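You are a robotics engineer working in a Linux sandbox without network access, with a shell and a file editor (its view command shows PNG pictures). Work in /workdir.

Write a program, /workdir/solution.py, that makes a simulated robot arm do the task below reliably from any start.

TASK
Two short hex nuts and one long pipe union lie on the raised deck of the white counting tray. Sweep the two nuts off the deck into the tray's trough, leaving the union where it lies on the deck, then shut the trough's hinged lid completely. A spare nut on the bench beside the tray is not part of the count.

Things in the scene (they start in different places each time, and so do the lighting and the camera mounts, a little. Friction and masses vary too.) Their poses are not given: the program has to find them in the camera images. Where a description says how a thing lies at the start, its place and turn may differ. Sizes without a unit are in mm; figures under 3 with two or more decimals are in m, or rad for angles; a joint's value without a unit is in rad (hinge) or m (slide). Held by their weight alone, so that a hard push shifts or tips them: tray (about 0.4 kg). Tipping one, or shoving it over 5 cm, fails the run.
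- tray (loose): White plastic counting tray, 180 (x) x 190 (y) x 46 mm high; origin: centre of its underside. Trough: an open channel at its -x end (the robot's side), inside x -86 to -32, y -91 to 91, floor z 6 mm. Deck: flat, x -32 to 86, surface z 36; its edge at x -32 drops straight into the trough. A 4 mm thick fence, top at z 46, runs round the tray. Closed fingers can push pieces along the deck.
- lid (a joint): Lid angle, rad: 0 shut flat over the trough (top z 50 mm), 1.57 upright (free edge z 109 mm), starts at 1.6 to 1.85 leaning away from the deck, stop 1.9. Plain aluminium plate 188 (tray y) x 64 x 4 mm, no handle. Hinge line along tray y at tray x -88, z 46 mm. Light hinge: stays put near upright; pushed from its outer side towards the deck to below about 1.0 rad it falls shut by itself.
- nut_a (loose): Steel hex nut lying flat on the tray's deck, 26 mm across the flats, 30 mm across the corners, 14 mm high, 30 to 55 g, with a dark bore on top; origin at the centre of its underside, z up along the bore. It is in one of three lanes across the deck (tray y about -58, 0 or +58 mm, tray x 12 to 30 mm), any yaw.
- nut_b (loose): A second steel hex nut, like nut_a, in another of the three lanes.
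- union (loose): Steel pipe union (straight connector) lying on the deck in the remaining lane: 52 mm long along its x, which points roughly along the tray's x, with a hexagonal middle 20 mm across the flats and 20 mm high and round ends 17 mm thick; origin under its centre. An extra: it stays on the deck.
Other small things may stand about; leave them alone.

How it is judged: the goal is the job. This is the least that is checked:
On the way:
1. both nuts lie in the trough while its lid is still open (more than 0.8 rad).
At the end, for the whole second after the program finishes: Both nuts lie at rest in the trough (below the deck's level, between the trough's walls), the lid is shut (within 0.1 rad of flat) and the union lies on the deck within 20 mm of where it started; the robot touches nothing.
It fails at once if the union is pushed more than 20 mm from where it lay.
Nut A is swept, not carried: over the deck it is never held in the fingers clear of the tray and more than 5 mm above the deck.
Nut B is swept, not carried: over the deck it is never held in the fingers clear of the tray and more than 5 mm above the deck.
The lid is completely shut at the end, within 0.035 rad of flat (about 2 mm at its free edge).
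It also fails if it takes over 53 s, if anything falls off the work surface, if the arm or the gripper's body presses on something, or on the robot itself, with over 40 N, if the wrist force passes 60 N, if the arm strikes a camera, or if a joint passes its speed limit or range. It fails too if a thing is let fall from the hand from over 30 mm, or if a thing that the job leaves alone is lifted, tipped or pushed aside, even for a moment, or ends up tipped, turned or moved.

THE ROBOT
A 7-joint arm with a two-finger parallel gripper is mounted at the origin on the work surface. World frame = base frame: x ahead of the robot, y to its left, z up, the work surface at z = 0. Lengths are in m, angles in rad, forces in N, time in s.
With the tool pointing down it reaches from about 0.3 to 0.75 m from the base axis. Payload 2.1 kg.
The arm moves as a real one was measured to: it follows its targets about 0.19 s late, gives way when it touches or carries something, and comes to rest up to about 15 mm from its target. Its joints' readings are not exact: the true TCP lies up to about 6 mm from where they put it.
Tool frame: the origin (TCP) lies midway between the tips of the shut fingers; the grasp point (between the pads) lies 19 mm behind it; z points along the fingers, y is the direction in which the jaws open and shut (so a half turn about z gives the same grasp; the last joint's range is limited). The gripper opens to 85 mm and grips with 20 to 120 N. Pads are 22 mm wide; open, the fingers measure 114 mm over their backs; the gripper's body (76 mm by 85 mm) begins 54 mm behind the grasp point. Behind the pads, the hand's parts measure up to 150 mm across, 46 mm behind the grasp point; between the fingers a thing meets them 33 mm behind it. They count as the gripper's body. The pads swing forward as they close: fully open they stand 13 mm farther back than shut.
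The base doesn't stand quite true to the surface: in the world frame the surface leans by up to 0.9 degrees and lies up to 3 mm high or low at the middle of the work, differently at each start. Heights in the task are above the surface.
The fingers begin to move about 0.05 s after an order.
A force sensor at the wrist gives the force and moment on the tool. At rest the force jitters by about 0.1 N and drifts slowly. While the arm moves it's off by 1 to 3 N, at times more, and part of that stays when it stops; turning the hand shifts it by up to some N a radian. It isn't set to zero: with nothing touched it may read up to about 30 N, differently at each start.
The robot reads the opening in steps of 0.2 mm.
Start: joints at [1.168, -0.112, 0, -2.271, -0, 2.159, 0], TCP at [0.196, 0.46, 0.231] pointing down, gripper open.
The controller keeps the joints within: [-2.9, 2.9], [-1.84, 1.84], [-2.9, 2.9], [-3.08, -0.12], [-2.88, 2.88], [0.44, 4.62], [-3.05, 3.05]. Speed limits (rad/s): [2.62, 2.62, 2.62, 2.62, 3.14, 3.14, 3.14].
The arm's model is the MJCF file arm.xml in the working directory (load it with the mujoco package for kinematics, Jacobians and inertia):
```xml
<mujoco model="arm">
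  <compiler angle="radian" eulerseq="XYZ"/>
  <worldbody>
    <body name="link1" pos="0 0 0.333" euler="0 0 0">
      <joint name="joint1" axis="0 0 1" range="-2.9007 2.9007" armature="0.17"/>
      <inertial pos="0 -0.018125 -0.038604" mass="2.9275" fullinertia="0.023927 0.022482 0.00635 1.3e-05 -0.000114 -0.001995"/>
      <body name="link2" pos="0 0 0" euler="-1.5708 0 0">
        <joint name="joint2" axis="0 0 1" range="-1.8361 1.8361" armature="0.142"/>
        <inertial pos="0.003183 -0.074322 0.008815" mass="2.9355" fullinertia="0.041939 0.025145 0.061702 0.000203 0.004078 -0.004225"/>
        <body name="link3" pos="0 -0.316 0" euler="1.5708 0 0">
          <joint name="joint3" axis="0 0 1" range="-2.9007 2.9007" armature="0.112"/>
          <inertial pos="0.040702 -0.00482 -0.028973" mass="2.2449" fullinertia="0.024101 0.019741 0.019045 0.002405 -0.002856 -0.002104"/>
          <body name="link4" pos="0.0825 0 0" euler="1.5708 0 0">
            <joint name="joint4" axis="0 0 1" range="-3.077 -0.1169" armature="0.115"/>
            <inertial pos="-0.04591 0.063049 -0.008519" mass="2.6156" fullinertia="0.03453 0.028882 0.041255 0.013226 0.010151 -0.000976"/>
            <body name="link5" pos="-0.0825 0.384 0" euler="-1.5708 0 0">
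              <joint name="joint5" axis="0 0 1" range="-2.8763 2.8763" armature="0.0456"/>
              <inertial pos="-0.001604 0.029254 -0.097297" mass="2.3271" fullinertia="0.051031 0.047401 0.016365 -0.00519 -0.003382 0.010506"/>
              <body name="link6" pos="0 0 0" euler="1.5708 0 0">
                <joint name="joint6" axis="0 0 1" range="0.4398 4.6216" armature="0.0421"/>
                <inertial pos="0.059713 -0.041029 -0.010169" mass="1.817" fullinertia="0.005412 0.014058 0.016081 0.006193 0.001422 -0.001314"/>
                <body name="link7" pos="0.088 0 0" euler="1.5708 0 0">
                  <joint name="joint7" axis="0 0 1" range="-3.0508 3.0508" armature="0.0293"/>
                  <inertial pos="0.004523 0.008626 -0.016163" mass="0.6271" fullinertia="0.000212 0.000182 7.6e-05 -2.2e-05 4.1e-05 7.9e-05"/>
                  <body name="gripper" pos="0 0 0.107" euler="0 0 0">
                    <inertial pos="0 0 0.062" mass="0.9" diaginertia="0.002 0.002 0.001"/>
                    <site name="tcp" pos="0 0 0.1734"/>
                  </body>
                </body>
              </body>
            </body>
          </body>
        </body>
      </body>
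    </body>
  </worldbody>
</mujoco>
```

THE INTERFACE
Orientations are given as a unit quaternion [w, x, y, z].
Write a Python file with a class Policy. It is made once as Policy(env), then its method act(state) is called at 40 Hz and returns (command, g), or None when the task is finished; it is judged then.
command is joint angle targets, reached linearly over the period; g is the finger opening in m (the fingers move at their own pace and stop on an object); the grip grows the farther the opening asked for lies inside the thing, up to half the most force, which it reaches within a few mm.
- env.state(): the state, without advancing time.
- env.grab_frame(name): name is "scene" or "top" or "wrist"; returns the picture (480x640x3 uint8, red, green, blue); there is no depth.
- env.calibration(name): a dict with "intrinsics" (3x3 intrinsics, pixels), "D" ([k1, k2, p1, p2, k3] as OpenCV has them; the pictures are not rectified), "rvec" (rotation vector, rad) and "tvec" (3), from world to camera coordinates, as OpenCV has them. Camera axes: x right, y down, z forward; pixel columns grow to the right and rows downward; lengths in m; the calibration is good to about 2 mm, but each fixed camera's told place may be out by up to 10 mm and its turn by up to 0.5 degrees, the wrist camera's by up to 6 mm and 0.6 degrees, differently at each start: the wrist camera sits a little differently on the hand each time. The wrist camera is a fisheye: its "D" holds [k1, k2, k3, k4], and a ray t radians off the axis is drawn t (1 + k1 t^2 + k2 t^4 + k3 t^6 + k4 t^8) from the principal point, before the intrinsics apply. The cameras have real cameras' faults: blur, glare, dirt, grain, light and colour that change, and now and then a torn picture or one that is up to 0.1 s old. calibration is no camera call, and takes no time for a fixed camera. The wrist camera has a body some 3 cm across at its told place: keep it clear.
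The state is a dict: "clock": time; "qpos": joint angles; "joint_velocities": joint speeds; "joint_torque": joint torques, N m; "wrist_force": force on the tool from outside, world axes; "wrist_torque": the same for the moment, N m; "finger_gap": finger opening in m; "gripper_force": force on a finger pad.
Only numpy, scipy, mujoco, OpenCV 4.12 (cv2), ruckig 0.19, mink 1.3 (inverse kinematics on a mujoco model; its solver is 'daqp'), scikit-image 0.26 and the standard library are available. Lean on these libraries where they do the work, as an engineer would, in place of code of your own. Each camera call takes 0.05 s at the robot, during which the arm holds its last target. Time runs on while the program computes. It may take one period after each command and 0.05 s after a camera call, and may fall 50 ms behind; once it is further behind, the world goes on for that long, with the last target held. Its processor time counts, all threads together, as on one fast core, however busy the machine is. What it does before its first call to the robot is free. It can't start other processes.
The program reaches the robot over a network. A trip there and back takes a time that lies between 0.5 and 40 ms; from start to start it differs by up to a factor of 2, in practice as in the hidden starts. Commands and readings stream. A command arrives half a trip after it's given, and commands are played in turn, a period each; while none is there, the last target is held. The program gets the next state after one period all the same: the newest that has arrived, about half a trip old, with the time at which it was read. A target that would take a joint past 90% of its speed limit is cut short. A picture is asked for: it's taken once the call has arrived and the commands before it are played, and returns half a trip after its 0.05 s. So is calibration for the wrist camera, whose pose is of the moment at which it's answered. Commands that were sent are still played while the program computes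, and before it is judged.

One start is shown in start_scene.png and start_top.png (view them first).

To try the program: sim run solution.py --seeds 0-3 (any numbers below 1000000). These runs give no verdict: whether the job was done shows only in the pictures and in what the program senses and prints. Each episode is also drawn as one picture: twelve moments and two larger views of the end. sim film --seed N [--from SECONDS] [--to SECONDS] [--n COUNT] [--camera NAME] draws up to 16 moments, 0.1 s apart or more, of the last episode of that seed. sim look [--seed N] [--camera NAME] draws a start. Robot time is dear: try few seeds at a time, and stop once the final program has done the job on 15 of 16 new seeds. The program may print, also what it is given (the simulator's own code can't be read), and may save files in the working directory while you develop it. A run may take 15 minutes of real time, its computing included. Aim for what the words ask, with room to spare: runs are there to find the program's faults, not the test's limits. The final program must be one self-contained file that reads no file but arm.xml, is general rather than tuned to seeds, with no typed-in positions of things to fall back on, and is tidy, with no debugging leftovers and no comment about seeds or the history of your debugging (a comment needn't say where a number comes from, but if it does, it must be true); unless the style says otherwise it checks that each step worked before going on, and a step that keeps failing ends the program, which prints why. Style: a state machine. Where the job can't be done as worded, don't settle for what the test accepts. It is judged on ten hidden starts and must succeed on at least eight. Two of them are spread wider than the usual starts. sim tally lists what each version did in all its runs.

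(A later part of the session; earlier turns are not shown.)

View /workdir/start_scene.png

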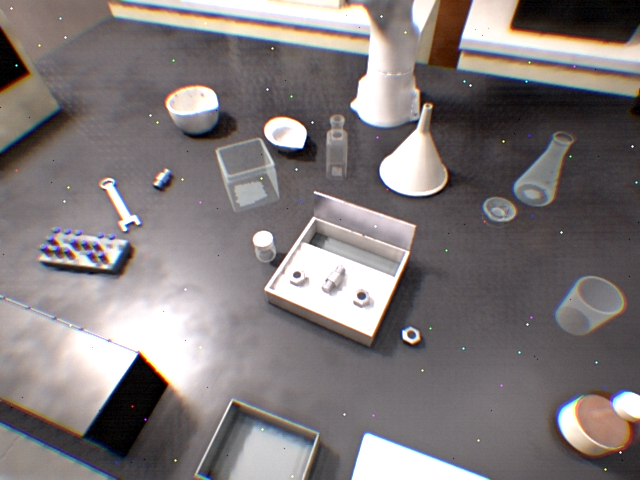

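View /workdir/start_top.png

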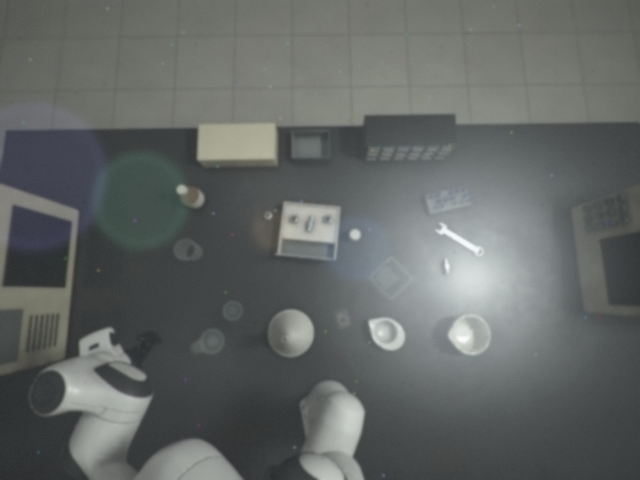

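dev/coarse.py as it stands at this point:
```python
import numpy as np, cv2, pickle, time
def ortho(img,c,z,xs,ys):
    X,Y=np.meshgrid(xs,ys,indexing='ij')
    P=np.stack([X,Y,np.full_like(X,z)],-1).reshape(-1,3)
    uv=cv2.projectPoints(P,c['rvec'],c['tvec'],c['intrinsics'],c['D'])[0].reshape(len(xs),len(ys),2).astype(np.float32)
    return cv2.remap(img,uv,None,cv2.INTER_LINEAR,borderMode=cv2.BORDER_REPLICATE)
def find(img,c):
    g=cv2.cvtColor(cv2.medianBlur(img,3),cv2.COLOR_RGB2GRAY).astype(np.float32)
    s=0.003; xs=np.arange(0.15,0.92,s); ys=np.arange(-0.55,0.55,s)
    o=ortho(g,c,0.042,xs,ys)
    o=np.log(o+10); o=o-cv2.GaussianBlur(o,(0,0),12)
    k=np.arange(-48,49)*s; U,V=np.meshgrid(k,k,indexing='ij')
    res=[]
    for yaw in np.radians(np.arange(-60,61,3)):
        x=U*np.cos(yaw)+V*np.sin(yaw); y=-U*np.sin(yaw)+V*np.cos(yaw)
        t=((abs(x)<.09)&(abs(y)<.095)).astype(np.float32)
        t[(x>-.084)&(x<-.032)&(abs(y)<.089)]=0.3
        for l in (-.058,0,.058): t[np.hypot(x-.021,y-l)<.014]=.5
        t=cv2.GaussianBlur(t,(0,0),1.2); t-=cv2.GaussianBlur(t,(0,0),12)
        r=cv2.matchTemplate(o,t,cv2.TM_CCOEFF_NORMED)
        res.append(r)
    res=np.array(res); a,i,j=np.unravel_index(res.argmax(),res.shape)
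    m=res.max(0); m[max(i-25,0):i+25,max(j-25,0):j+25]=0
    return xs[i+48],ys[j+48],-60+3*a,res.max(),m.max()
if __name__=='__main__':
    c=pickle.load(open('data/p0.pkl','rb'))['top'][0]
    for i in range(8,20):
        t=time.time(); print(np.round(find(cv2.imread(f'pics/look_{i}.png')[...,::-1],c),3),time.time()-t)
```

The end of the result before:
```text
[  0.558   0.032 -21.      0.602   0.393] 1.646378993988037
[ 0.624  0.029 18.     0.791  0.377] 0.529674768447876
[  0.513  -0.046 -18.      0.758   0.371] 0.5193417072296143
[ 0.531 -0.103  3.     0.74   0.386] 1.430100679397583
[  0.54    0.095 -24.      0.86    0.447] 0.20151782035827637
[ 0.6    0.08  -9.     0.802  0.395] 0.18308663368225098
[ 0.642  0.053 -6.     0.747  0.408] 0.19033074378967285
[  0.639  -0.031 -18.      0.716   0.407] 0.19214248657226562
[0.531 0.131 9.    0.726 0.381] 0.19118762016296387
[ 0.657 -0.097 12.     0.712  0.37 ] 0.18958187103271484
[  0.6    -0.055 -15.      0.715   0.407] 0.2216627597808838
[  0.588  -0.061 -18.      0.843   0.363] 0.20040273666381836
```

```bash
cd /workdir; python - <<'E'
src=open('dev/coarse.py').read().split("if __name__")[0]
src+='''
import mujoco, mink
from scipy.spatial.transform import Rotation as Ro
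def Rdown(yaw):
    c,s=np.cos(yaw),np.sin(yaw); return np.array([[c,s,0],[s,-c,0],[0,0,-1.]])
class Policy:
    def __init__(s,env):
        s.env=env; s.m=mujoco.MjModel.from_xml_path('arm.xml'); s.d=mujoco.MjData(s.m)
        s.cfg=mink.Configuration(s.m); s.task=mink.FrameTask('tcp','site',1.0,0.5); s.post=mink.PostureTask(s.m,[0,0,1e-2,0,0,0,0])
        s.post.set_target(np.zeros(7))
        s.log=[]; s.shots=[]; s.gen=s.run(); s.g=0.0
    def fk(s,q):
        s.d.qpos[:]=q; mujoco.mj_kinematics(s.m,s.d); return s.d.site_xpos[0].copy(), s.d.site_xmat[0].reshape(3,3).copy()
    def ik(s,x):
        s.task.set_target(mink.SE3.from_rotation_and_translation(mink.SO3.from_matrix(Rdown(x[3])),x[:3]))
        for _ in range(2):
            s.cfg.integrate_inplace(mink.solve_ik(s.cfg,[s.task,s.post],1.0,'daqp',1e-8),1.0)
        return s.cfg.q.copy()
    def move(s,x,T,hold):
        x0=s.x.copy(); n=int(T*40)
        for i in range(1,n+1):
            u=i/n; s.x=x0+(x-x0)*(10*u**3-15*u**4+6*u**5); s.q=s.ik(s.x); yield s.q
        for i in range(int(hold*40)): yield s.q
    def shot(s,n,tag):
        im=s.env.grab_frame(n); c=s.env.calibration(n); s.shots.append(dict(tag=tag,cam=n,im=im,c=c,st=s.env.state())); return im,c
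    def run(s):
        q=s.st['qpos']; s.cfg.update(q); p,R=s.fk(q); s.x=np.r_[p,np.arctan2(R[1,0],R[0,0])]
        im,c=s.shot('top','start'); s.shot('scene','start')
        x,y,a,sc,_=find(im,c); a=np.radians(a); print(x,y,a,sc); s.tray=(x,y,a)
        W=lambda u,v,z,da=0: np.array([x+u*np.cos(a)-v*np.sin(a),y+u*np.sin(a)+v*np.cos(a),z,a+da])
        yield from s.move(W(.07,0,.20),2.2,.8); s.shot('wrist','A'); s.shot('wrist','A2')
        yield from s.move(W(.065,0,.14),0.8,.7); s.shot('wrist','B')
        yield from s.move(W(.065,0.058,.085),0.9,.7); s.shot('wrist','C'); s.shot('scene','C')
        yield from s.move(W(.065,-0.058,.085),1.0,.7); s.shot('wrist','D')
        yield from s.move(W(-.01,-0.058,.085),2.0,.7); s.shot('wrist','E')
        name='data/e_%d.pkl'%int(abs(c['tvec'][0])*1e5); print(name)
        pickle.dump(dict(log=s.log,shots=s.shots,tray=s.tray),open(name,'wb'))
    def act(s,st):
        s.st=st
        q=next(s.gen,None)
        if q is None: return None
        s.log.append((st,q.copy(),s.x.copy()))
        return q,s.g
'''
open('dev/p1.py','w').write(src)
E
sim run dev/p1.py --seeds 0-4
```

```text
seed 0: ran (12.71 s, 0.27 s of it while the program computed)
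  peaks (forces smoothed over 0.04 s; joint_speed as a share of its limit): {'wrist_N': 1.34, 'joint_speed': 0.42}
  printed:
    0.5550000000000004 0.035000000000000475 -0.3665191429188092 0.61077124
    data/e_1318.pkl
seed 1: ran (12.82 s, 0.41 s of it while the program computed)
  peaks (forces smoothed over 0.04 s; joint_speed as a share of its limit): {'wrist_N': 1.36, 'joint_speed': 0.39}
  printed:
    0.6180000000000004 0.047000000000000486 0.3141592653589793 0.78695583
    data/e_2421.pkl
seed 2: ran (12.72 s, 0.27 s of it while the program computed)
  peaks (forces smoothed over 0.04 s; joint_speed as a share of its limit): {'wrist_N': 1.43, 'joint_speed': 0.48}
  printed:
    0.5190000000000003 -0.0459999999999996 -0.3141592653589793 0.7246424
    data/e_2465.pkl
seed 3: ran (12.72 s, 0.23 s of it while the program computed)
  peaks (forces smoothed over 0.04 s; joint_speed as a share of its limit): {'wrist_N': 1.44, 'joint_speed': 0.49}
  printed:
    0.5100000000000003 -0.07899999999999963 0.05235987755982989 0.73585397
    data/e_706.pkl
seed 4: ran (12.74 s, 0.33 s of it while the program computed)
  peaks (forces smoothed over 0.04 s; joint_speed as a share of its limit): {'wrist_N': 1.19, 'joint_speed': 0.36}
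  printed:
    0.5220000000000004 0.11600000000000055 -0.3141592653589793 0.8377489
    data/e_4753.pkl
seed 0 drawn, picture: /workdir/pics/film_6_0.png
seed 1 drawn, picture: /workdir/pics/film_6_1.png
seed 2 drawn, picture: /workdir/pics/film_6_2.png
seed 3 drawn, picture: /workdir/pics/film_6_3.png
seed 4 drawn, picture: /workdir/pics/film_6_4.png
5 run
```

```bash
cd /workdir; cat > dev/v.py <<'E'
import pickle,cv2,numpy as np,mujoco
np.set_printoptions(precision=2,suppress=True,linewidth=200)
m=mujoco.MjModel.from_xml_path('arm.xml'); d=mujoco.MjData(m)
def fk(q):
    d.qpos[:]=q; mujoco.mj_kinematics(m,d); return d.site_xpos[0].copy(), d.site_xmat[0].reshape(3,3).copy()
rows=[]
for n in (1318,2421,2465,706,4753):
    D=pickle.load(open(f'data/e_{n}.pkl','rb'))
    S={(s['tag'],s['cam']):s for s in D['shots']}
    rows.append(np.hstack([S[t,'wrist']['im'] for t in 'ABC']))
    for t in 'ABCDE':
        s=S[t,'wrist']; p,R=fk(s['st']['qpos']); c=s['c']; Rc=cv2.Rodrigues(c['rvec'])[0]; C=-Rc.T@c['tvec']
        l=[l for l in D['log'] if l[0]['clock']<s['st']['clock']][-1]
        print(n,t,'cam',1e3*R.T@(C-p),np.degrees(cv2.Rodrigues(R.T@Rc.T)[0].ravel()),'err',1e3*(p-l[2][:3]),'dq',1e3*(s['st']['qpos']-l[1]),s['st']['wrist_force'],s['st']['finger_gap'])
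cv2.imwrite('pics/m.png',np.vstack(rows[:3])[...,::-1]); cv2.imwrite('pics/m2.png',np.vstack(rows[3:])[...,::-1])
E
python dev/v.py
```

View /workdir/pics/m.png

View /workdir/pics/m2.png

View /workdir/pics/film_6_0.png

```text
1318 A cam [ -67.16   16.86 -142.83] [-12.03  12.09 -89.35] err [-2.06 -1.99 -2.17] dq [  9.41 -12.24 -12.29 -26.48   0.01  26.17 -19.5 ] [  9.99  16.95 -29.96] 0.0
1318 B cam [ -67.15   16.88 -142.84] [-12.03  12.09 -89.35] err [-0.96 -2.79 -1.92] dq [  6.38   9.35 -10.39  12.3    0.02 -17.49 -19.75] [  9.68  16.71 -29.67] 0.0
1318 C cam [ -67.15   16.87 -142.85] [-12.03  12.09 -89.35] err [-6.39 -1.44  0.09] dq [ -1.07 -11.53  -0.14 -16.34   0.02  -4.76 -18.49] [  9.89  16.92 -29.93] 0.0
1318 D cam [ -67.16   16.87 -142.83] [-12.03  12.09 -89.35] err [ 3.9  -2.09 -4.65] dq [ -0.19  26.86  -2.6   32.96   0.01 -21.76  12.21] [  9.97  16.65 -29.82] 0.0
1318 E cam [ -67.15   16.87 -142.85] [-12.03  12.09 -89.35] err [ 3.66 -3.93 -4.71] dq [ -5.92  27.53  -1.2   30.49   0.01 -20.77 -21.92] [  9.86  16.8  -29.57] 0.0
2421 A cam [ -67.15   16.86 -142.84] [-12.03  12.09 -89.35] err [-2.01 -2.82 -1.64] dq [  6.32 -16.07 -10.3  -32.3    0.    27.79 -19.79] [  2.23 -16.68  -7.77] 0.0
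2421 B cam [ -67.15   16.86 -142.85] [-12.03  12.09 -89.35] err [-0.5  -1.77 -2.13] dq [  7.86  10.27 -10.31  13.89   0.01 -16.31 -18.12] [  2.06 -16.73  -7.38] 0.0
2421 C cam [ -67.15   16.85 -142.83] [-12.03  12.09 -89.35] err [-0.7  -0.3  -0.76] dq [ -0.25   7.29   0.01  13.27  -0.01 -18.33 -17.87] [  2.09 -16.74  -7.55] 0.0
2421 D cam [ -67.16   16.87 -142.84] [-12.03  12.09 -89.35] err [-2.72 -1.99 -0.22] dq [ -1.32 -16.24  -1.45 -31.49  -0.    26.72  11.71] [  2.18 -16.87  -7.42] 0.0
2421 E cam [ -67.16   16.87 -142.83] [-12.03  12.09 -89.35] err [ 4.57  2.12 -4.71] dq [  5.05  27.68  -1.46  35.03   0.01 -21.1   16.68] [  2.56 -16.73  -7.75] 0.0
2465 A cam [ -67.16   16.87 -142.82] [-12.03  12.09 -89.35] err [-1.79 -1.23 -2.39] dq [ 10.46 -10.47 -12.57 -24.16   0.01  26.33 -19.18] [ -0.81  -6.96 -25.74] 0.0
2465 B cam [ -67.15   16.88 -142.84] [-12.03  12.09 -89.35] err [-1.17 -2.03 -1.68] dq [  8.74   8.94 -11.82  11.78   0.02 -17.23 -19.35] [ -0.9   -6.85 -25.33] 0.0
2465 C cam [ -67.15   16.87 -142.84] [-12.03  12.09 -89.35] err [-6.01 -0.33 -0.3 ] dq [ -1.09  -8.88   0.32 -12.43   0.01  -6.55 -18.25] [ -0.93  -6.87 -25.8 ] 0.0
2465 D cam [ -67.16   16.86 -142.83] [-12.03  12.09 -89.35] err [ 3.77 -2.27 -4.7 ] dq [  0.47  27.21  -2.68  32.38   0.02 -21.05  12.46] [ -0.97  -6.88 -25.5 ] 0.0
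2465 E cam [ -67.16   16.87 -142.83] [-12.03  12.09 -89.35] err [ 3.14 -3.39 -4.54] dq [ -4.36  27.54  -0.94  29.62   0.01 -20.01  -2.77] [ -0.55  -6.82 -25.68] 0.0
706 A cam [ -67.16   16.87 -142.84] [-12.03  12.09 -89.35] err [-1.63 -1.28 -2.37] dq [  9.51 -10.27 -11.77 -23.87   0.01  26.8  -19.27] [ 8.32 -0.69  0.35] 0.0
706 B cam [ -67.15   16.86 -142.84] [-12.03  12.09 -89.35] err [-0.88 -0.67 -1.58] dq [ 11.03   8.78 -11.76  11.63   0.   -16.66 -17.64] [ 8.18 -0.35  0.56] 0.0
706 C cam [ -67.15   16.87 -142.84] [-12.03  12.09 -89.35] err [-0.95 -0.34 -0.4 ] dq [ -1.47   5.27   0.76  10.62   0.02 -18.45 -18.16] [ 8.46 -0.31  0.68] 0.0
706 D cam [ -67.16   16.87 -142.84] [-12.03  12.09 -89.35] err [-4.29 -0.23  0.31] dq [  0.96 -13.01  -2.74 -21.02   0.03  12.41  12.83] [ 8.19 -0.38 -0.14] 0.0
706 E cam [ -67.15   16.87 -142.84] [-12.03  12.09 -89.35] err [ 4.63  1.67 -4.56] dq [  8.38  27.34  -2.76  30.2    0.01 -19.61  17.81] [ 8.46 -0.58  0.23] 0.0
4753 A cam [ -67.15   16.87 -142.83] [-12.03  12.09 -89.35] err [-1.7  -2.66 -2.27] dq [  8.38 -11.62 -12.05 -25.37   0.    25.77 -20.08] [-20.5   -0.86  -6.3 ] 0.0
4753 B cam [ -67.15   16.87 -142.85] [-12.03  12.09 -89.35] err [-0.63 -3.36 -1.81] dq [  4.51   8.95  -9.45  11.71   0.01 -17.8  -20.43] [-20.36  -0.78  -6.26] 0.0
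4753 C cam [ -67.16   16.85 -142.84] [-12.03  12.09 -89.35] err [-5.92 -2.99  0.03] dq [ -2.19 -11.03  -0.17 -15.34   0.01  -5.35 -19.14] [-20.55  -1.08  -6.05] 0.0
4753 D cam [ -67.16   16.87 -142.84] [-12.03  12.09 -89.35] err [ 3.93 -1.76 -4.55] dq [ -0.03  26.43  -3.26  31.39   0.02 -21.64  12.22] [-20.27  -0.62  -6.29] 0.0
4753 E cam [ -67.15   16.87 -142.83] [-12.03  12.09 -89.35] err [ 4.01 -3.69 -4.63] dq [ -6.89  27.65  -1.32  29.55   0.01 -20.67 -22.57] [-20.64  -0.78  -6.26] 0.0
```

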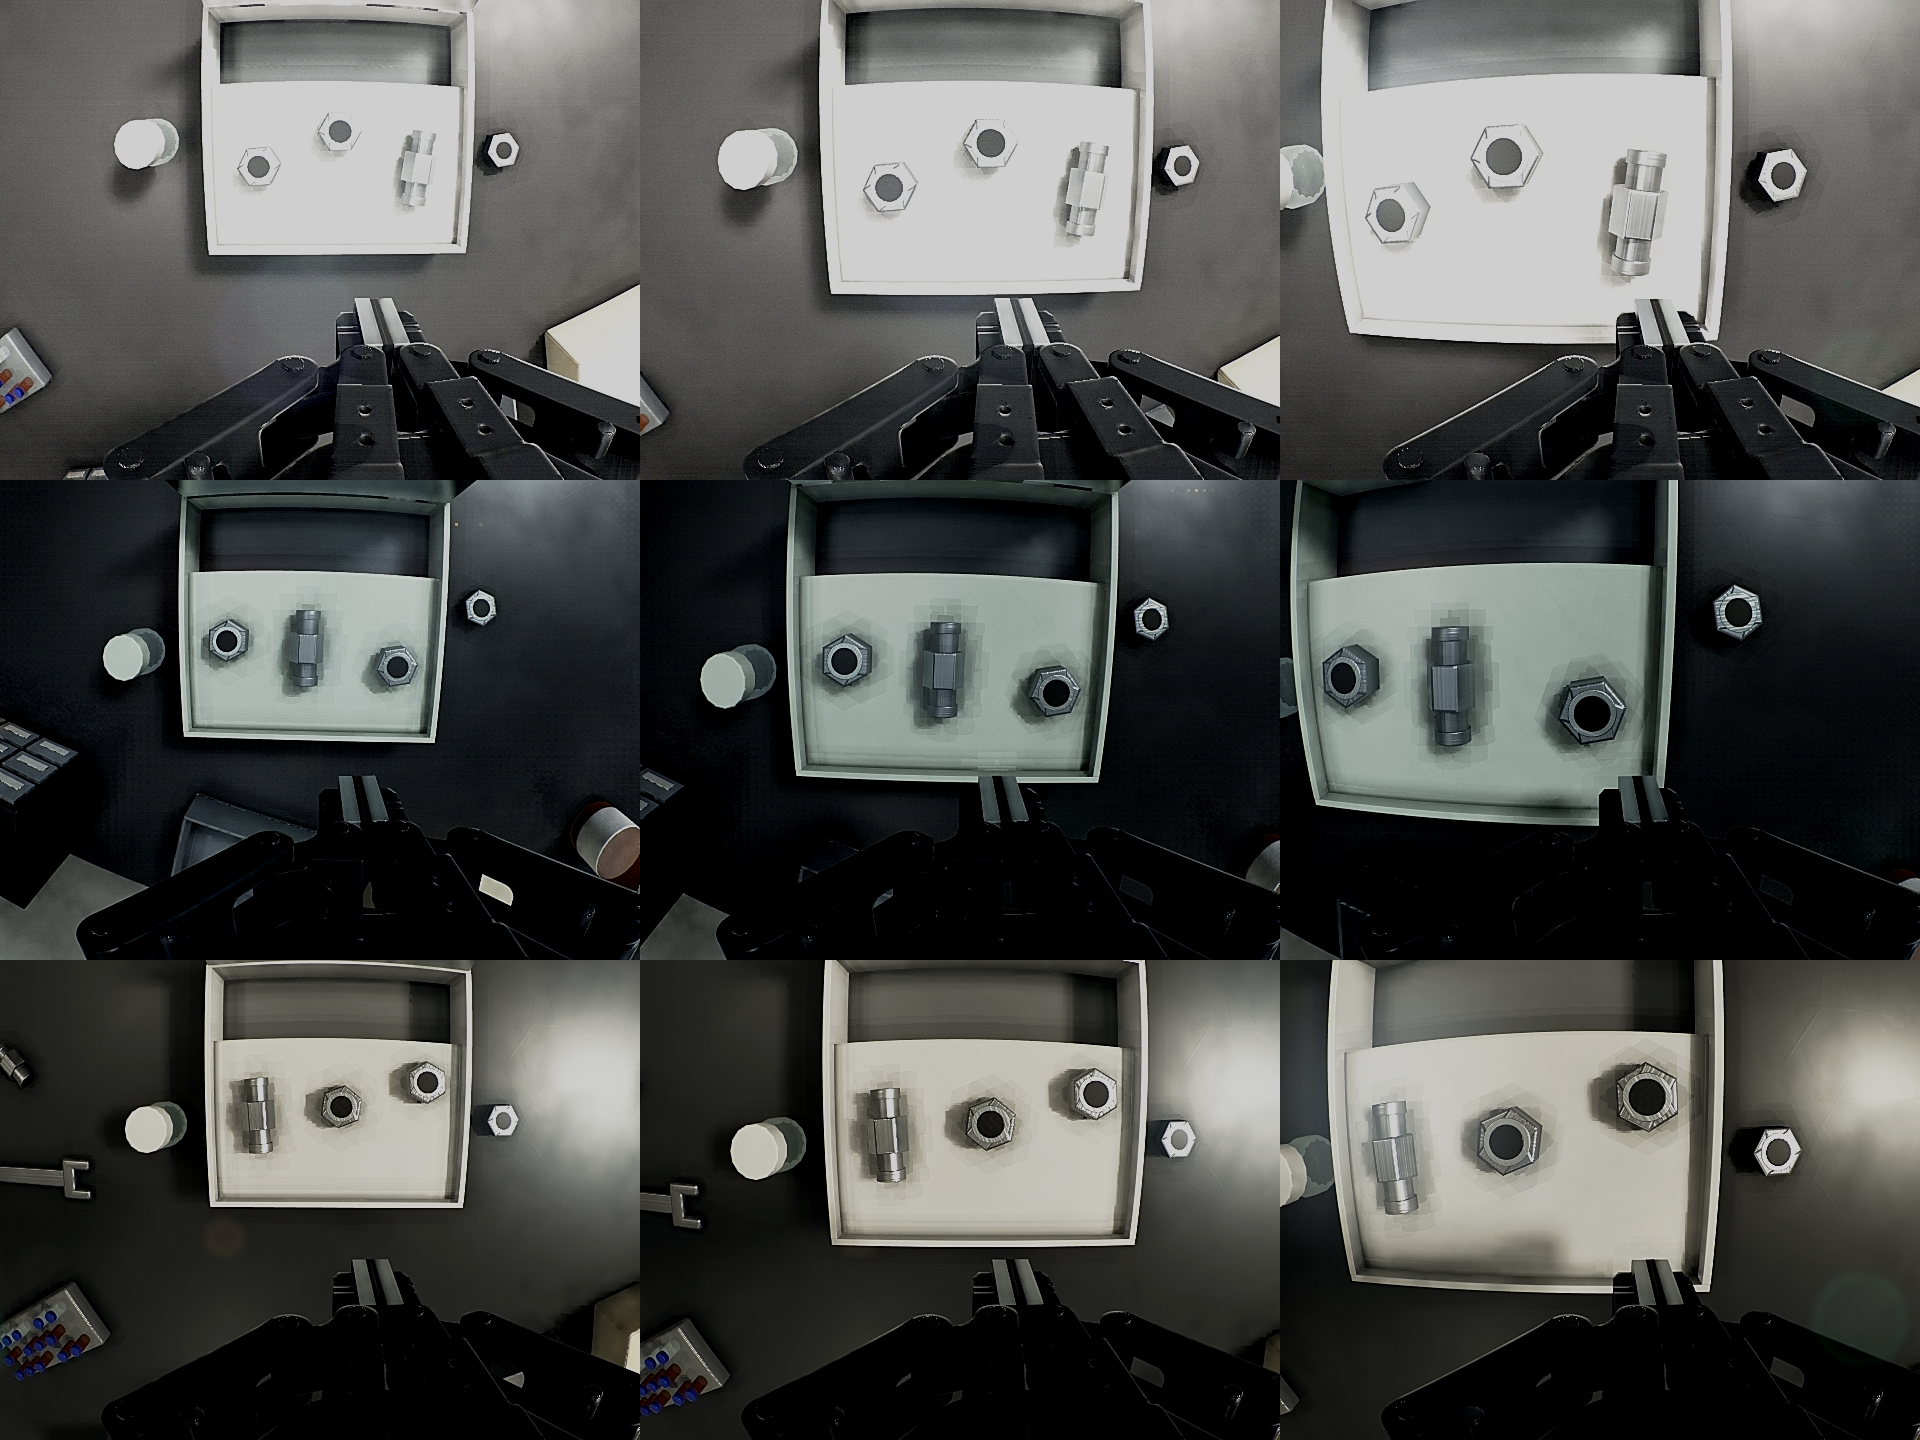

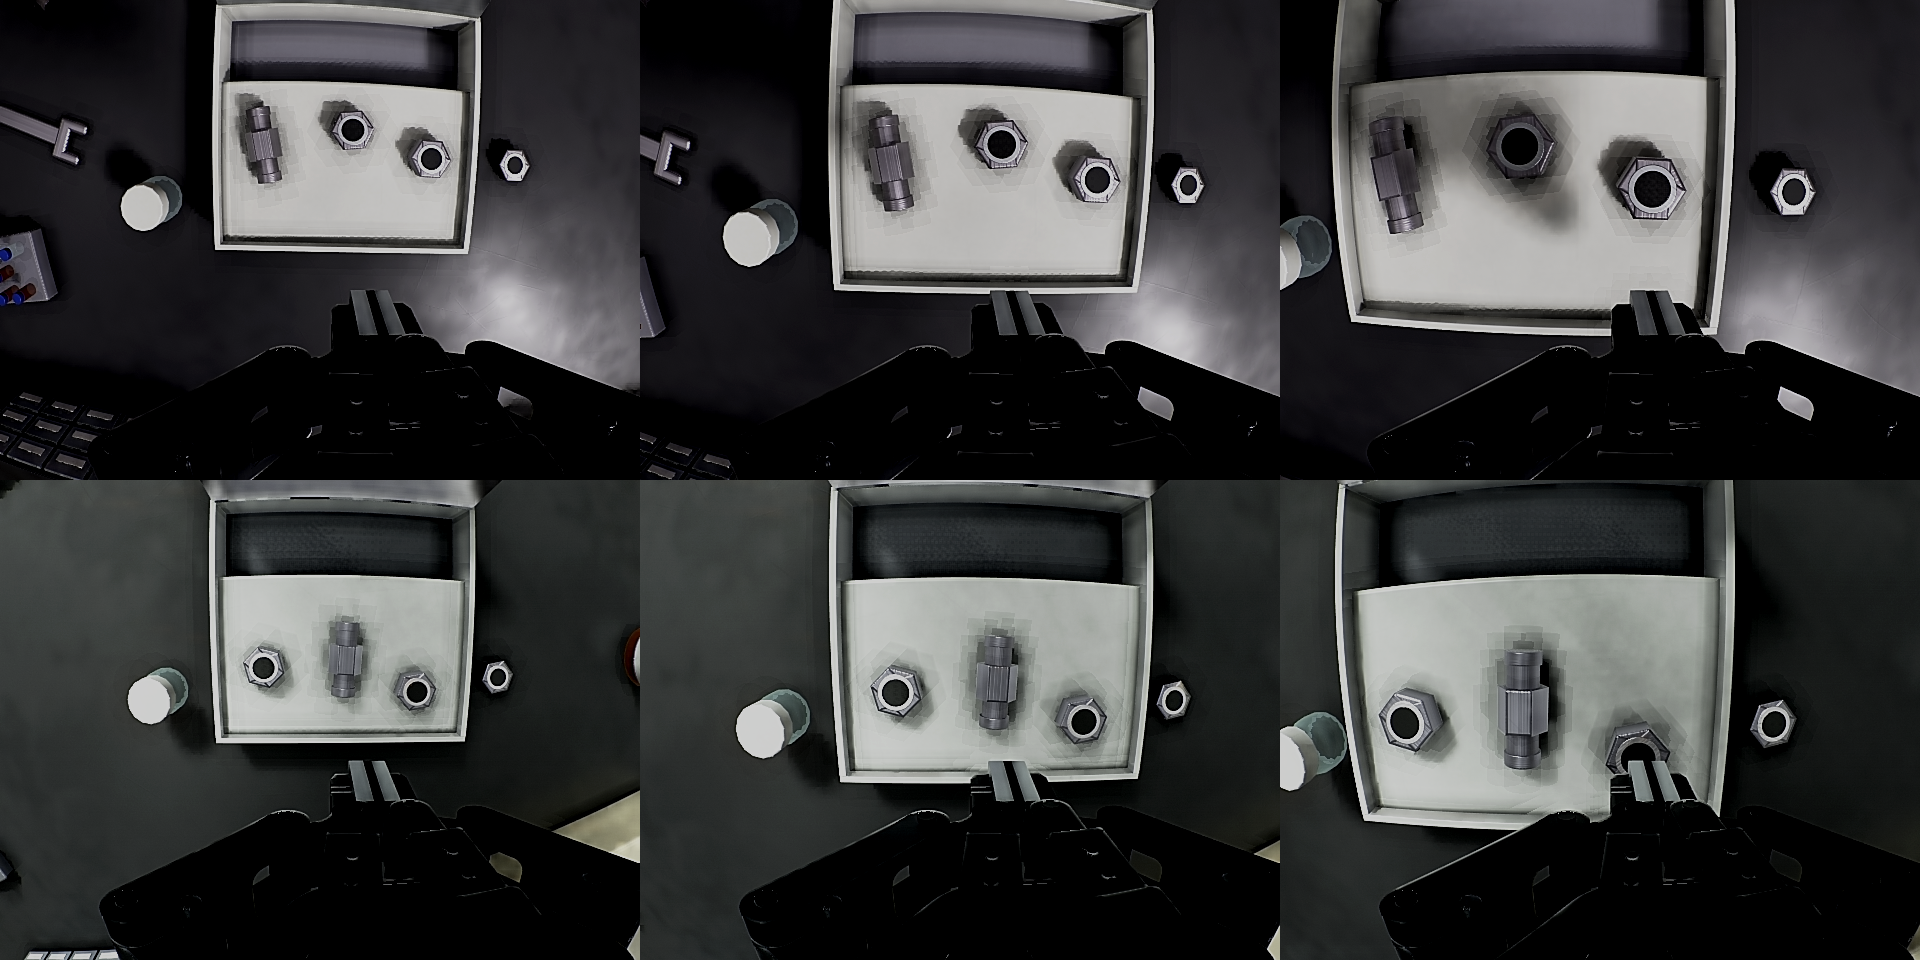

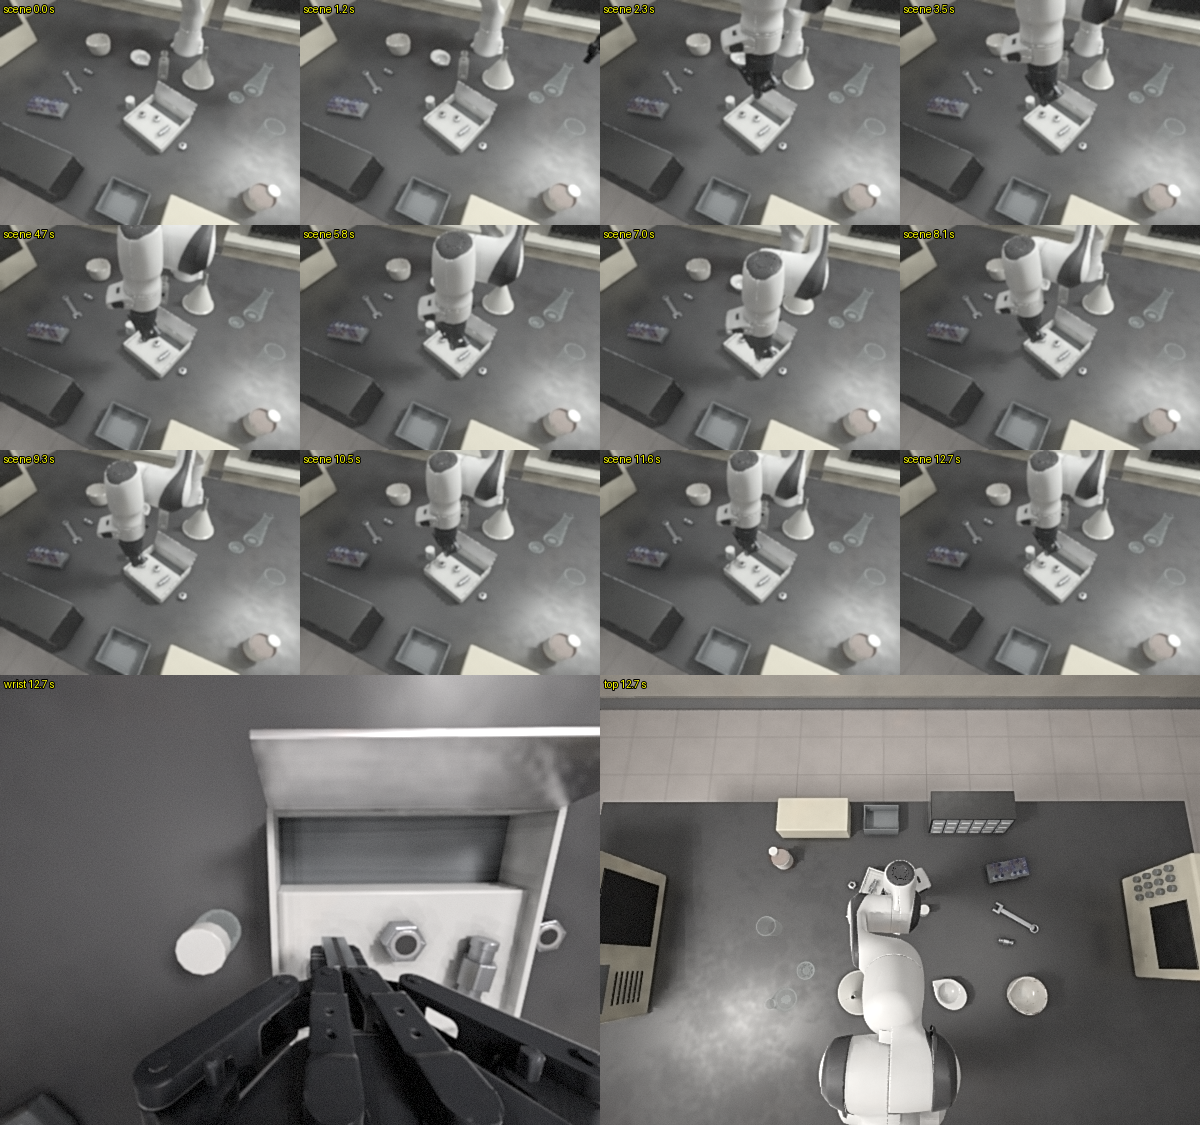

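```bash
cd /workdir; python -c "import matplotlib; print(matplotlib.__version__)"; cat > dev/id.py <<'E'
import pickle,cv2,numpy as np,mujoco
np.set_printoptions(precision=2,suppress=True,linewidth=200)
m=mujoco.MjModel.from_xml_path('arm.xml'); d=mujoco.MjData(m)
for n in (1318,2421,2465,706,4753):
  D=pickle.load(open(f'data/e_{n}.pkl','rb')); L=D['log']
  t=np.array([l[0]['clock'] for l in L]); q=np.array([l[0]['qpos'] for l in L]); v=np.array([l[0]['joint_velocities'] for l in L]); tau=np.array([l[0]['joint_torque'] for l in L]); qc=np.array([l[1] for l in L])
  G=[];Js=[];P=[]
  for i in range(len(L)):
    d.qpos[:]=q[i]; d.qvel[:]=0; mujoco.mj_forward(m,d); G.append(d.qfrc_bias.copy()); J=np.zeros((6,7)); mujoco.mj_jacSite(m,d,J[:3],J[3:],0); Js.append(J); P.append(d.site_xpos[0].copy())
  G=np.array(G); P=np.array(P); r=tau-G
  if n==1318:
    for i in range(0,len(L),6): print(round(t[i],3),1e3*(P[i]-L[i][2][:3]),1e3*(qc[i]-q[i]),r[i],L[i][0]['wrist_force']-L[0][0]['wrist_force'])
  # stiffness from static samples
  print(n,np.unique(np.round(np.diff(t),3)))
  st=[i for i in range(20,len(L)) if abs(qc[i]-qc[i-12]).max()<1e-4]
  e=(qc-q)
  A=[];b=[]
  for i in st:
    J=Js[i]; A.append(np.c_[np.diag(e[i]),J[:3].T@J[:3]@e[i],J[3:].T@J[3:]@e[i],np.eye(7)]); b.append(r[i])
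  A=np.vstack(A); b=np.hstack(b); x=np.linalg.lstsq(A,b,rcond=None)[0]; print(x,np.std(A@x-b))
E
python dev/id.py
```

```text
0.0 [-0.01  0.01  0.  ] [-0.06  0.65  0.05  0.95 -0.01 -1.22  0.01] [-0.1  -0.05 -0.09 -0.24 -0.   -0.06 -0.04] [0. 0. 0.]
0.533 [-1.88  2.    0.14] [-5.11 -2.4   0.07 -2.85  0.   -0.48  1.8 ] [-0.13 -0.13 -0.14 -0.1  -0.   -0.07 -0.04] [-0.12  0.17 -0.08]
0.683 [-10.37  11.3    0.8 ] [-28.96 -16.34   0.7  -20.29  -0.02   3.02   9.92] [-0.96 -0.27 -0.65 -0.48  0.02 -0.11  0.1 ] [-0.89  0.23  0.14]
0.833 [-24.38  28.82   1.63] [-71.26 -43.46   1.16 -52.77  -0.01   9.73  25.74] [-1.91 -1.19 -1.53 -1.08  0.06 -0.12  0.37] [-2.02  0.18  0.52]
0.983 [-39.36  49.32   0.52] [-122.89  -75.07    1.85  -85.4    -0.02   18.58   41.52] [-2.23 -2.57 -1.84 -0.95 -0.    0.15  0.38] [-2.04  0.24 -1.46]
1.133 [-52.85  67.33  -0.08] [-176.91  -86.51    3.77  -96.85   -0.01   28.28   50.13] [-2.16 -2.67 -1.75 -0.8  -0.05  0.45  0.36] [ 0.09  2.29 -0.57]
1.283 [-63.31  79.93   1.32] [-222.85  -62.99    6.83  -76.1    -0.01   37.27   56.17] [-1.75 -1.94 -1.38 -0.85 -0.09  0.6   0.32] [-2.58  1.29  0.5 ]
1.433 [-70.    86.05   3.48] [-247.44   -7.22   10.18  -22.77   -0.01   38.31   66.88] [-1.07 -1.18 -0.8  -0.79 -0.12  0.57  0.33] [ 0.91 -1.25 -1.07]
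1.583 [-74.02  84.71   5.83] [-242.27   65.48   12.63   51.57    0.     30.42   86.27] [-0.29  0.26 -0.17 -0.25 -0.11  0.56  0.35] [0.48 2.29 1.12]
1.733 [-78.5   75.19   7.81] [-210.6   143.75   14.12  141.62    0.      7.13  109.65] [ 0.52  1.45  0.49  1.63 -0.08  0.6   0.36] [ 2.45  1.07 -0.05]
1.883 [-78.26  63.25   9.81] [-166.45  189.76   14.51  203.19   -0.    -16.03  124.77] [ 0.65  1.36  0.72  1.39 -0.01  0.57  0.37] [ 1.59 -1.54 -0.75]
2.033 [-68.73  50.1   10.78] [-121.69  192.77   14.52  220.05    0.02  -37.28  123.51] [ 0.68  0.87  0.94  0.78  0.03 -0.01  0.37] [ 3.01 -0.3   0.64]
2.183 [-51.53  34.57   8.47] [-80.94 161.33  14.52 198.95  -0.01 -56.82 106.72] [ 0.84 -0.03  1.26  0.61  0.1  -0.74  0.35] [-0.62 -1.01 -0.89]
2.333 [-32.98  17.88   3.67] [-46.71 110.77  14.53 149.64  -0.01 -59.46  80.18] [ 0.96 -1.01  1.54  0.86  0.16 -0.7   0.36] [1.86 0.47 0.14]
2.483 [-16.86   3.9   -0.53] [-21.79  59.6   14.53  90.41  -0.   -47.6   52.53] [ 0.8  -1.24  1.57  0.91  0.2  -0.65  0.37] [ 0.74 -1.94 -0.6 ]
2.633 [-6.51 -2.93 -2.8 ] [-10.26  25.7   14.52  47.96   0.   -36.06  33.29] [ 0.2  -0.94  1.22  1.02  0.22 -0.63  0.39] [ 1.12 -1.54 -0.22]
2.783 [-2.83 -3.01 -3.21] [ -9.42  13.59  13.9   31.35  -0.   -30.06  24.17] [-0.46 -0.31  0.58  1.19  0.21 -0.59  0.39] [ 1.38 -0.92 -0.96]
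2.933 [-2.18 -2.13 -2.55] [ -9.41  12.22  12.51  27.52  -0.01 -27.32  20.6 ] [-0.61  0.13  0.41  1.17  0.2  -0.59  0.4 ] [ 0.86 -0.85 -0.18]
3.083 [-2.04 -1.98 -2.21] [ -9.41  12.21  12.27  26.56  -0.   -26.38  19.72] [-0.58  0.11  0.46  1.22  0.2  -0.59  0.41] [ 0.94 -0.93 -0.22]
3.233 [-2.06 -1.97 -2.2 ] [ -9.42  12.2   12.28  26.5   -0.   -26.25  19.53] [-0.57  0.1   0.47  1.25  0.21 -0.59  0.39] [ 0.82 -1.07 -0.49]
3.383 [-2.06 -1.98 -2.19] [ -9.41  12.21  12.29  26.48  -0.02 -26.18  19.5 ] [-0.59  0.09  0.46  1.25  0.2  -0.58  0.4 ] [ 0.78 -0.94 -0.31]
3.683 [-1.72 -2.12  2.2 ] [ -9.19  15.98  12.3   20.01  -0.02 -15.95  19.72] [-0.58  0.15  0.47  1.2   0.21 -0.58  0.4 ] [ 0.86 -0.84 -0.17]
3.833 [-0.66 -2.58 16.9 ] [-8.41 29.17 12.29 -1.29 -0.01 19.51 20.4 ] [-0.51  1.23  0.51  0.06  0.19 -0.34  0.41] [ 0.99 -1.19  0.43]
3.983 [-0.37 -3.17 31.59] [ -7.39  41.12  12.21 -26.92  -0.01  66.58  21.01] [-0.43  2.04  0.55 -1.53  0.21  0.66  0.41] [-0.09 -0.78  1.33]
4.133 [ 0.18 -3.37 31.41] [ -6.6   36.81  11.7  -35.17  -0.01  78.5   21.03] [-0.34  1.32  0.54 -1.36  0.22  0.61  0.4 ] [ 0.99 -3.55  0.24]
4.283 [-0.56 -3.08 14.74] [ -6.38  14.94  10.94 -22.24  -0.01  48.4   20.43] [-0.33 -1.03  0.5   0.11  0.2   0.71  0.4 ] [ 0.76 -0.98 -0.41]
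4.433 [-1.56 -2.82  0.61] [ -6.39  -4.8   10.45 -12.89  -0.01  23.73  19.95] [-0.32 -2.03  0.5   0.6   0.22  0.76  0.4 ] [ 0.14 -0.72 -1.01]
4.583 [-1.38 -2.8  -2.07] [ -6.38  -9.4   10.4  -12.33  -0.01  19.    19.79] [-0.31 -0.92  0.52 -0.    0.22  0.65  0.4 ] [ 0.9  -1.04  0.36]
4.733 [-1.04 -2.81 -1.96] [ -6.37  -9.38  10.41 -12.32   0.01  17.79  19.75] [-0.32 -0.91  0.52 -0.    0.21  0.64  0.4 ] [ 0.77 -1.17  0.29]
4.883 [-0.97 -2.8  -1.94] [ -6.38  -9.39  10.39 -12.33  -0.01  17.53  19.74] [-0.32 -0.91  0.52 -0.    0.21  0.65  0.41] [ 0.61 -1.02  0.1 ]
5.033 [-0.96 -2.81 -1.92] [ -6.37  -9.37  10.41 -12.32   0.    17.5   19.76] [-0.31 -0.91  0.51 -0.01  0.21  0.64  0.41] [ 0.6  -1.02  0.01]
5.258 [-2.07 -5.71  1.03] [-1.7  -1.9  10.39 -9.44  0.01 22.08 24.41] [-0.28 -0.86  0.54 -0.02  0.22  0.64  0.4 ] [ 0.65 -1.09  0.14]
5.408 [ -6.05 -15.76  11.99] [15.47 26.37  9.3   2.46 -0.02 37.88 40.13] [ 0.7   0.58  1.   -0.52  0.2   0.67  0.41] [ 0.34 -0.88 -0.24]
5.558 [-11.06 -26.92  25.92] [38.05 65.36  4.16 23.88 -0.01 52.36 56.67] [ 1.93  2.36  1.53 -0.86  0.22  0.58  0.42] [ 0.88 -1.52  1.66]
5.708 [-14.96 -29.08  29.55] [43.02 85.9   1.58 47.59 -0.01 47.14 59.27] [1.37 1.83 1.15 0.51 0.22 0.58 0.42] [ 1.4  -2.95  1.51]
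5.858 [-16.06 -19.46  19.79] [28.27 72.43  0.24 55.96  0.   27.03 44.91] [-0.12 -0.06 -0.03  1.63  0.2   0.69  0.4 ] [ 0.67 -1.61 -0.2 ]
6.008 [-13.17  -6.71   5.85] [ 8.44 37.84  0.06 41.27 -0.01  9.87 26.3 ] [-1.02 -1.39 -0.73  1.84  0.18  0.72  0.38] [1.02 0.46 0.16]
6.158 [-10.14  -1.79  -1.15] [ 1.12 16.12  0.05 26.32 -0.01  4.73 18.95] [-0.51 -1.22 -0.42  1.64  0.18  0.71  0.4 ] [ 0.5  -0.41 -0.3 ]
6.308 [-7.93 -1.62 -1.2 ] [ 1.11 11.58  0.14 19.52 -0.01  4.74 18.61] [-0.38 -0.02 -0.34  1.15  0.17  0.5   0.4 ] [ 0.25 -1.37 -0.25]
6.458 [-6.61 -1.48 -0.09] [ 1.09 11.56  0.14 16.82  0.01  4.75 18.54] [-0.38  0.2  -0.33  0.97  0.19  0.44  0.41] [ 0.74 -0.92 -0.19]
6.608 [-6.4  -1.44  0.1 ] [ 1.09 11.57  0.13 16.38  0.    4.76 18.51] [-0.38  0.13 -0.33  1.07  0.18  0.46  0.4 ] [ 0.74 -0.84 -0.19]
6.9 [-6.22 -1.05  0.1 ] [ 0.49 11.04  0.15 15.5  -0.01  5.07 17.9 ] [-0.39  0.13 -0.33  1.07  0.18  0.45  0.4 ] [ 0.47 -0.95  0.25]
7.05 [-3.1   7.09  0.11] [-11.74   0.85   0.14  -1.42  -0.01  11.79   5.68] [-0.73  0.1  -0.59  0.93  0.17  0.46  0.38] [ 0.7  -0.98  0.04]
7.2 [ 5.22 26.7   0.11] [-42.73 -24.29   1.04 -42.89  -0.01  28.14 -27.  ] [-2.51 -0.15 -1.82 -0.33  0.05  0.46  0.08] [0.41 0.01 0.02]
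7.35 [16.48 44.83 -0.9 ] [-72.86 -55.55   2.05 -91.42  -0.    47.14 -71.37] [-3.32 -1.5  -2.46 -1.56 -0.2   0.6  -0.47] [1.97 0.03 1.22]
7.5 [23.07 46.6  -5.14] [ -79.55  -75.55    3.62 -111.44   -0.02   49.85  -85.95] [-2.13 -2.87 -1.52 -0.94 -0.19  0.64 -0.44] [0.75 0.19 0.23]
7.65 [20.71 30.17 -7.83] [-56.28 -71.62   4.95 -96.61  -0.01  41.08 -66.5 ] [ 0.28 -2.73  0.33 -0.51 -0.19  0.67 -0.4 ] [-0.54 -2.01 -0.69]
7.8 [12.76  7.74 -7.38] [-19.69 -52.82   5.08 -67.07  -0.02  31.09 -32.71] [ 1.78 -2.    1.57 -0.49 -0.17  0.67 -0.37] [ 0.87 -1.15  0.1 ]
7.95 [ 6.64 -3.43 -5.69] [ -0.63 -36.23   5.1  -45.12  -0.01  25.38 -13.8 ] [ 1.24 -1.57  1.34 -0.62 -0.14  0.65 -0.36] [ 0.24 -1.67  0.2 ]
8.1 [ 4.57 -2.97 -4.55] [  0.18 -28.62   3.88 -36.16  -0.01  23.41 -12.2 ] [ 0.25 -1.62  0.4  -0.8  -0.15  0.64 -0.38] [ 0.92 -0.63  0.31]
8.25 [ 4.08 -2.13 -4.41] [  0.18 -26.85   2.65 -33.68  -0.01  22.42 -12.21] [ 0.24 -1.84  0.37 -0.82 -0.14  0.64 -0.39] [ 0.82 -1.13  0.19]
8.4 [ 3.92 -2.08 -4.61] [  0.19 -26.85   2.59 -33.06  -0.    21.89 -12.2 ] [ 0.26 -1.9   0.41 -0.8  -0.15  0.65 -0.38] [ 0.73 -1.18  0.13]
8.55 [ 3.89 -2.08 -4.65] [  0.19 -26.87   2.59 -32.95  -0.    21.75 -12.2 ] [ 0.26 -1.88  0.41 -0.8  -0.15  0.64 -0.38] [ 0.62 -1.    0.02]
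8.775 [ 4.3  -2.24 -4.65] [  0.4  -27.89   2.6  -34.6   -0.02  22.38 -12.  ] [ 0.27 -1.89  0.43 -0.82 -0.14  0.64 -0.39] [ 1.02 -1.1   0.03]
8.925 [ 6.16 -2.96 -4.72] [  1.39 -32.7    2.59 -42.1   -0.01  25.08 -10.99] [ 0.33 -1.96  0.46 -0.89 -0.15  0.65 -0.38] [ 0.68 -1.09  0.3 ]
9.075 [ 9.51 -4.38 -5.03] [  3.54 -41.77   2.47 -55.6   -0.01  29.6   -8.85] [ 0.5  -2.07  0.56 -0.94 -0.15  0.64 -0.36] [ 0.67 -1.43  0.27]
9.225 [13.55 -6.01 -5.49] [  6.74 -52.78   1.69 -71.58   0.    34.83  -5.47] [ 0.65 -2.16  0.59 -0.97 -0.14  0.64 -0.31] [ 0.61 -1.36 -0.38]
9.375 [17.41 -7.45 -5.96] [  9.32 -63.26   1.33 -86.38  -0.01  39.55  -0.97] [ 0.64 -2.18  0.6  -0.95 -0.09  0.64 -0.22] [ 1.09 -1.05  0.11]
9.525 [20.4  -8.36 -6.33] [ 10.99 -71.28   1.24 -97.18  -0.01  42.85   4.37] [ 0.58 -2.15  0.54 -0.92 -0.04  0.64 -0.11] [ 1.01 -0.88 -0.47]
9.675 [22.   -8.82 -6.59] [  12.08  -75.66    1.19 -102.27   -0.02   44.18   10.18] [ 0.55 -2.08  0.49 -0.88  0.02  0.65  0.05] [ 1.46 -1.92  0.85]
9.825 [21.97 -8.86 -6.67] [  12.59  -75.79    1.2  -101.06   -0.01   43.42   15.94] [ 0.51 -2.    0.46 -0.81  0.08  0.66  0.18] [ 1.53 -0.88 -0.1 ]
9.975 [20.33 -8.43 -6.61] [ 12.38 -71.78   1.2  -93.94  -0.01  40.82  21.07] [ 0.46 -1.92  0.41 -0.75  0.14  0.65  0.31] [-0.6  -0.59 -0.21]
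10.125 [17.32 -7.63 -6.4 ] [ 11.5  -64.2    1.21 -82.06  -0.02  36.83  25.03] [ 0.47 -1.81  0.38 -0.71  0.19  0.67  0.41] [ 1.11 -0.28 -0.69]
10.275 [13.42 -6.5  -6.08] [  9.91 -54.25   1.21 -67.28   0.01  32.12  25.48] [ 0.47 -1.75  0.37 -0.66  0.17  0.66  0.41] [-0.02 -1.62  0.03]
10.425 [ 9.34 -5.22 -5.65] [  7.94 -43.56   1.2  -52.05  -0.02  27.41  24.04] [ 0.43 -1.69  0.34 -0.65  0.16  0.67  0.4 ] [ 0.94 -0.82  0.11]
10.575 [ 5.96 -4.27 -5.22] [  6.41 -34.43   1.2  -39.46   0.    23.61  22.54] [ 0.46 -1.68  0.33 -0.69  0.16  0.65  0.41] [ 0.5  -1.11  0.29]
10.725 [ 4.18 -3.94 -4.87] [  5.92 -29.28   1.2  -32.73  -0.02  21.65  21.94] [ 0.5  -1.7   0.36 -0.77  0.17  0.66  0.4 ] [ 0.87 -1.23  0.15]
10.875 [ 3.71 -3.93 -4.69] [  5.92 -27.65   1.2  -30.78  -0.01  21.02  21.92] [ 0.5  -1.79  0.37 -0.85  0.17  0.64  0.4 ] [ 0.79 -0.97  0.21]
11.025 [ 3.67 -3.93 -4.7 ] [  5.91 -27.52   1.21 -30.53  -0.01  20.82  21.91] [ 0.52 -1.81  0.37 -0.87  0.16  0.64  0.4 ] [ 0.75 -0.88  0.2 ]
11.175 [ 3.65 -3.93 -4.72] [  5.92 -27.53   1.21 -30.49  -0.01  20.78  21.92] [ 0.52 -1.8   0.36 -0.87  0.17  0.64  0.41] [ 0.66 -1.04 -0.02]
1318 [0.03 0.1  0.17 0.17 0.41]
[ 55.99  45.62  40.4   31.01 380.56  25.22  16.28 150.04   8.05  -0.13  -0.18  -0.08   0.05   0.02   0.03  -0.06] 0.09908674250274702
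2421 [0.03 0.1  0.16 0.17 0.55]
[   61.54    40.39    38.34    27.04 -1521.9     25.74    11.8    302.24    12.98    -0.       0.19    -0.07     0.01    -0.04    -0.01    -0.05] 0.0854594132919351
2465 [0.03 0.1  0.11 0.17 0.17 0.41]
[  49.68   42.19   44.8    36.44 -479.01   21.96   12.97  115.7    11.67   -0.19   -0.24   -0.15    0.07   -0.01    0.03   -0.05] 0.09558191019356017
706 [0.03 0.1  0.11 0.17 0.19 0.38]
[  52.77   42.18   40.83   30.93 1808.56   27.53   15.23  308.      8.95   -0.23   -0.19   -0.23   -0.34    0.01   -0.07   -0.04] 0.08647736747489075
4753 [0.03 0.1  0.16 0.17 0.47]
[  49.93   45.01   46.19   34.07 1213.79   23.7    14.89  127.64    9.46    0.34   -0.02    0.31    0.19    0.02    0.06   -0.06] 0.08532512777663599
Traceback (most recent call last):
  File "<string>", line 1, in <module>
    import matplotlib; print(matplotlib.__version__)
    ^^^^^^^^^^^^^^^^^
ModuleNotFoundError: No module named 'matplotlib'
```

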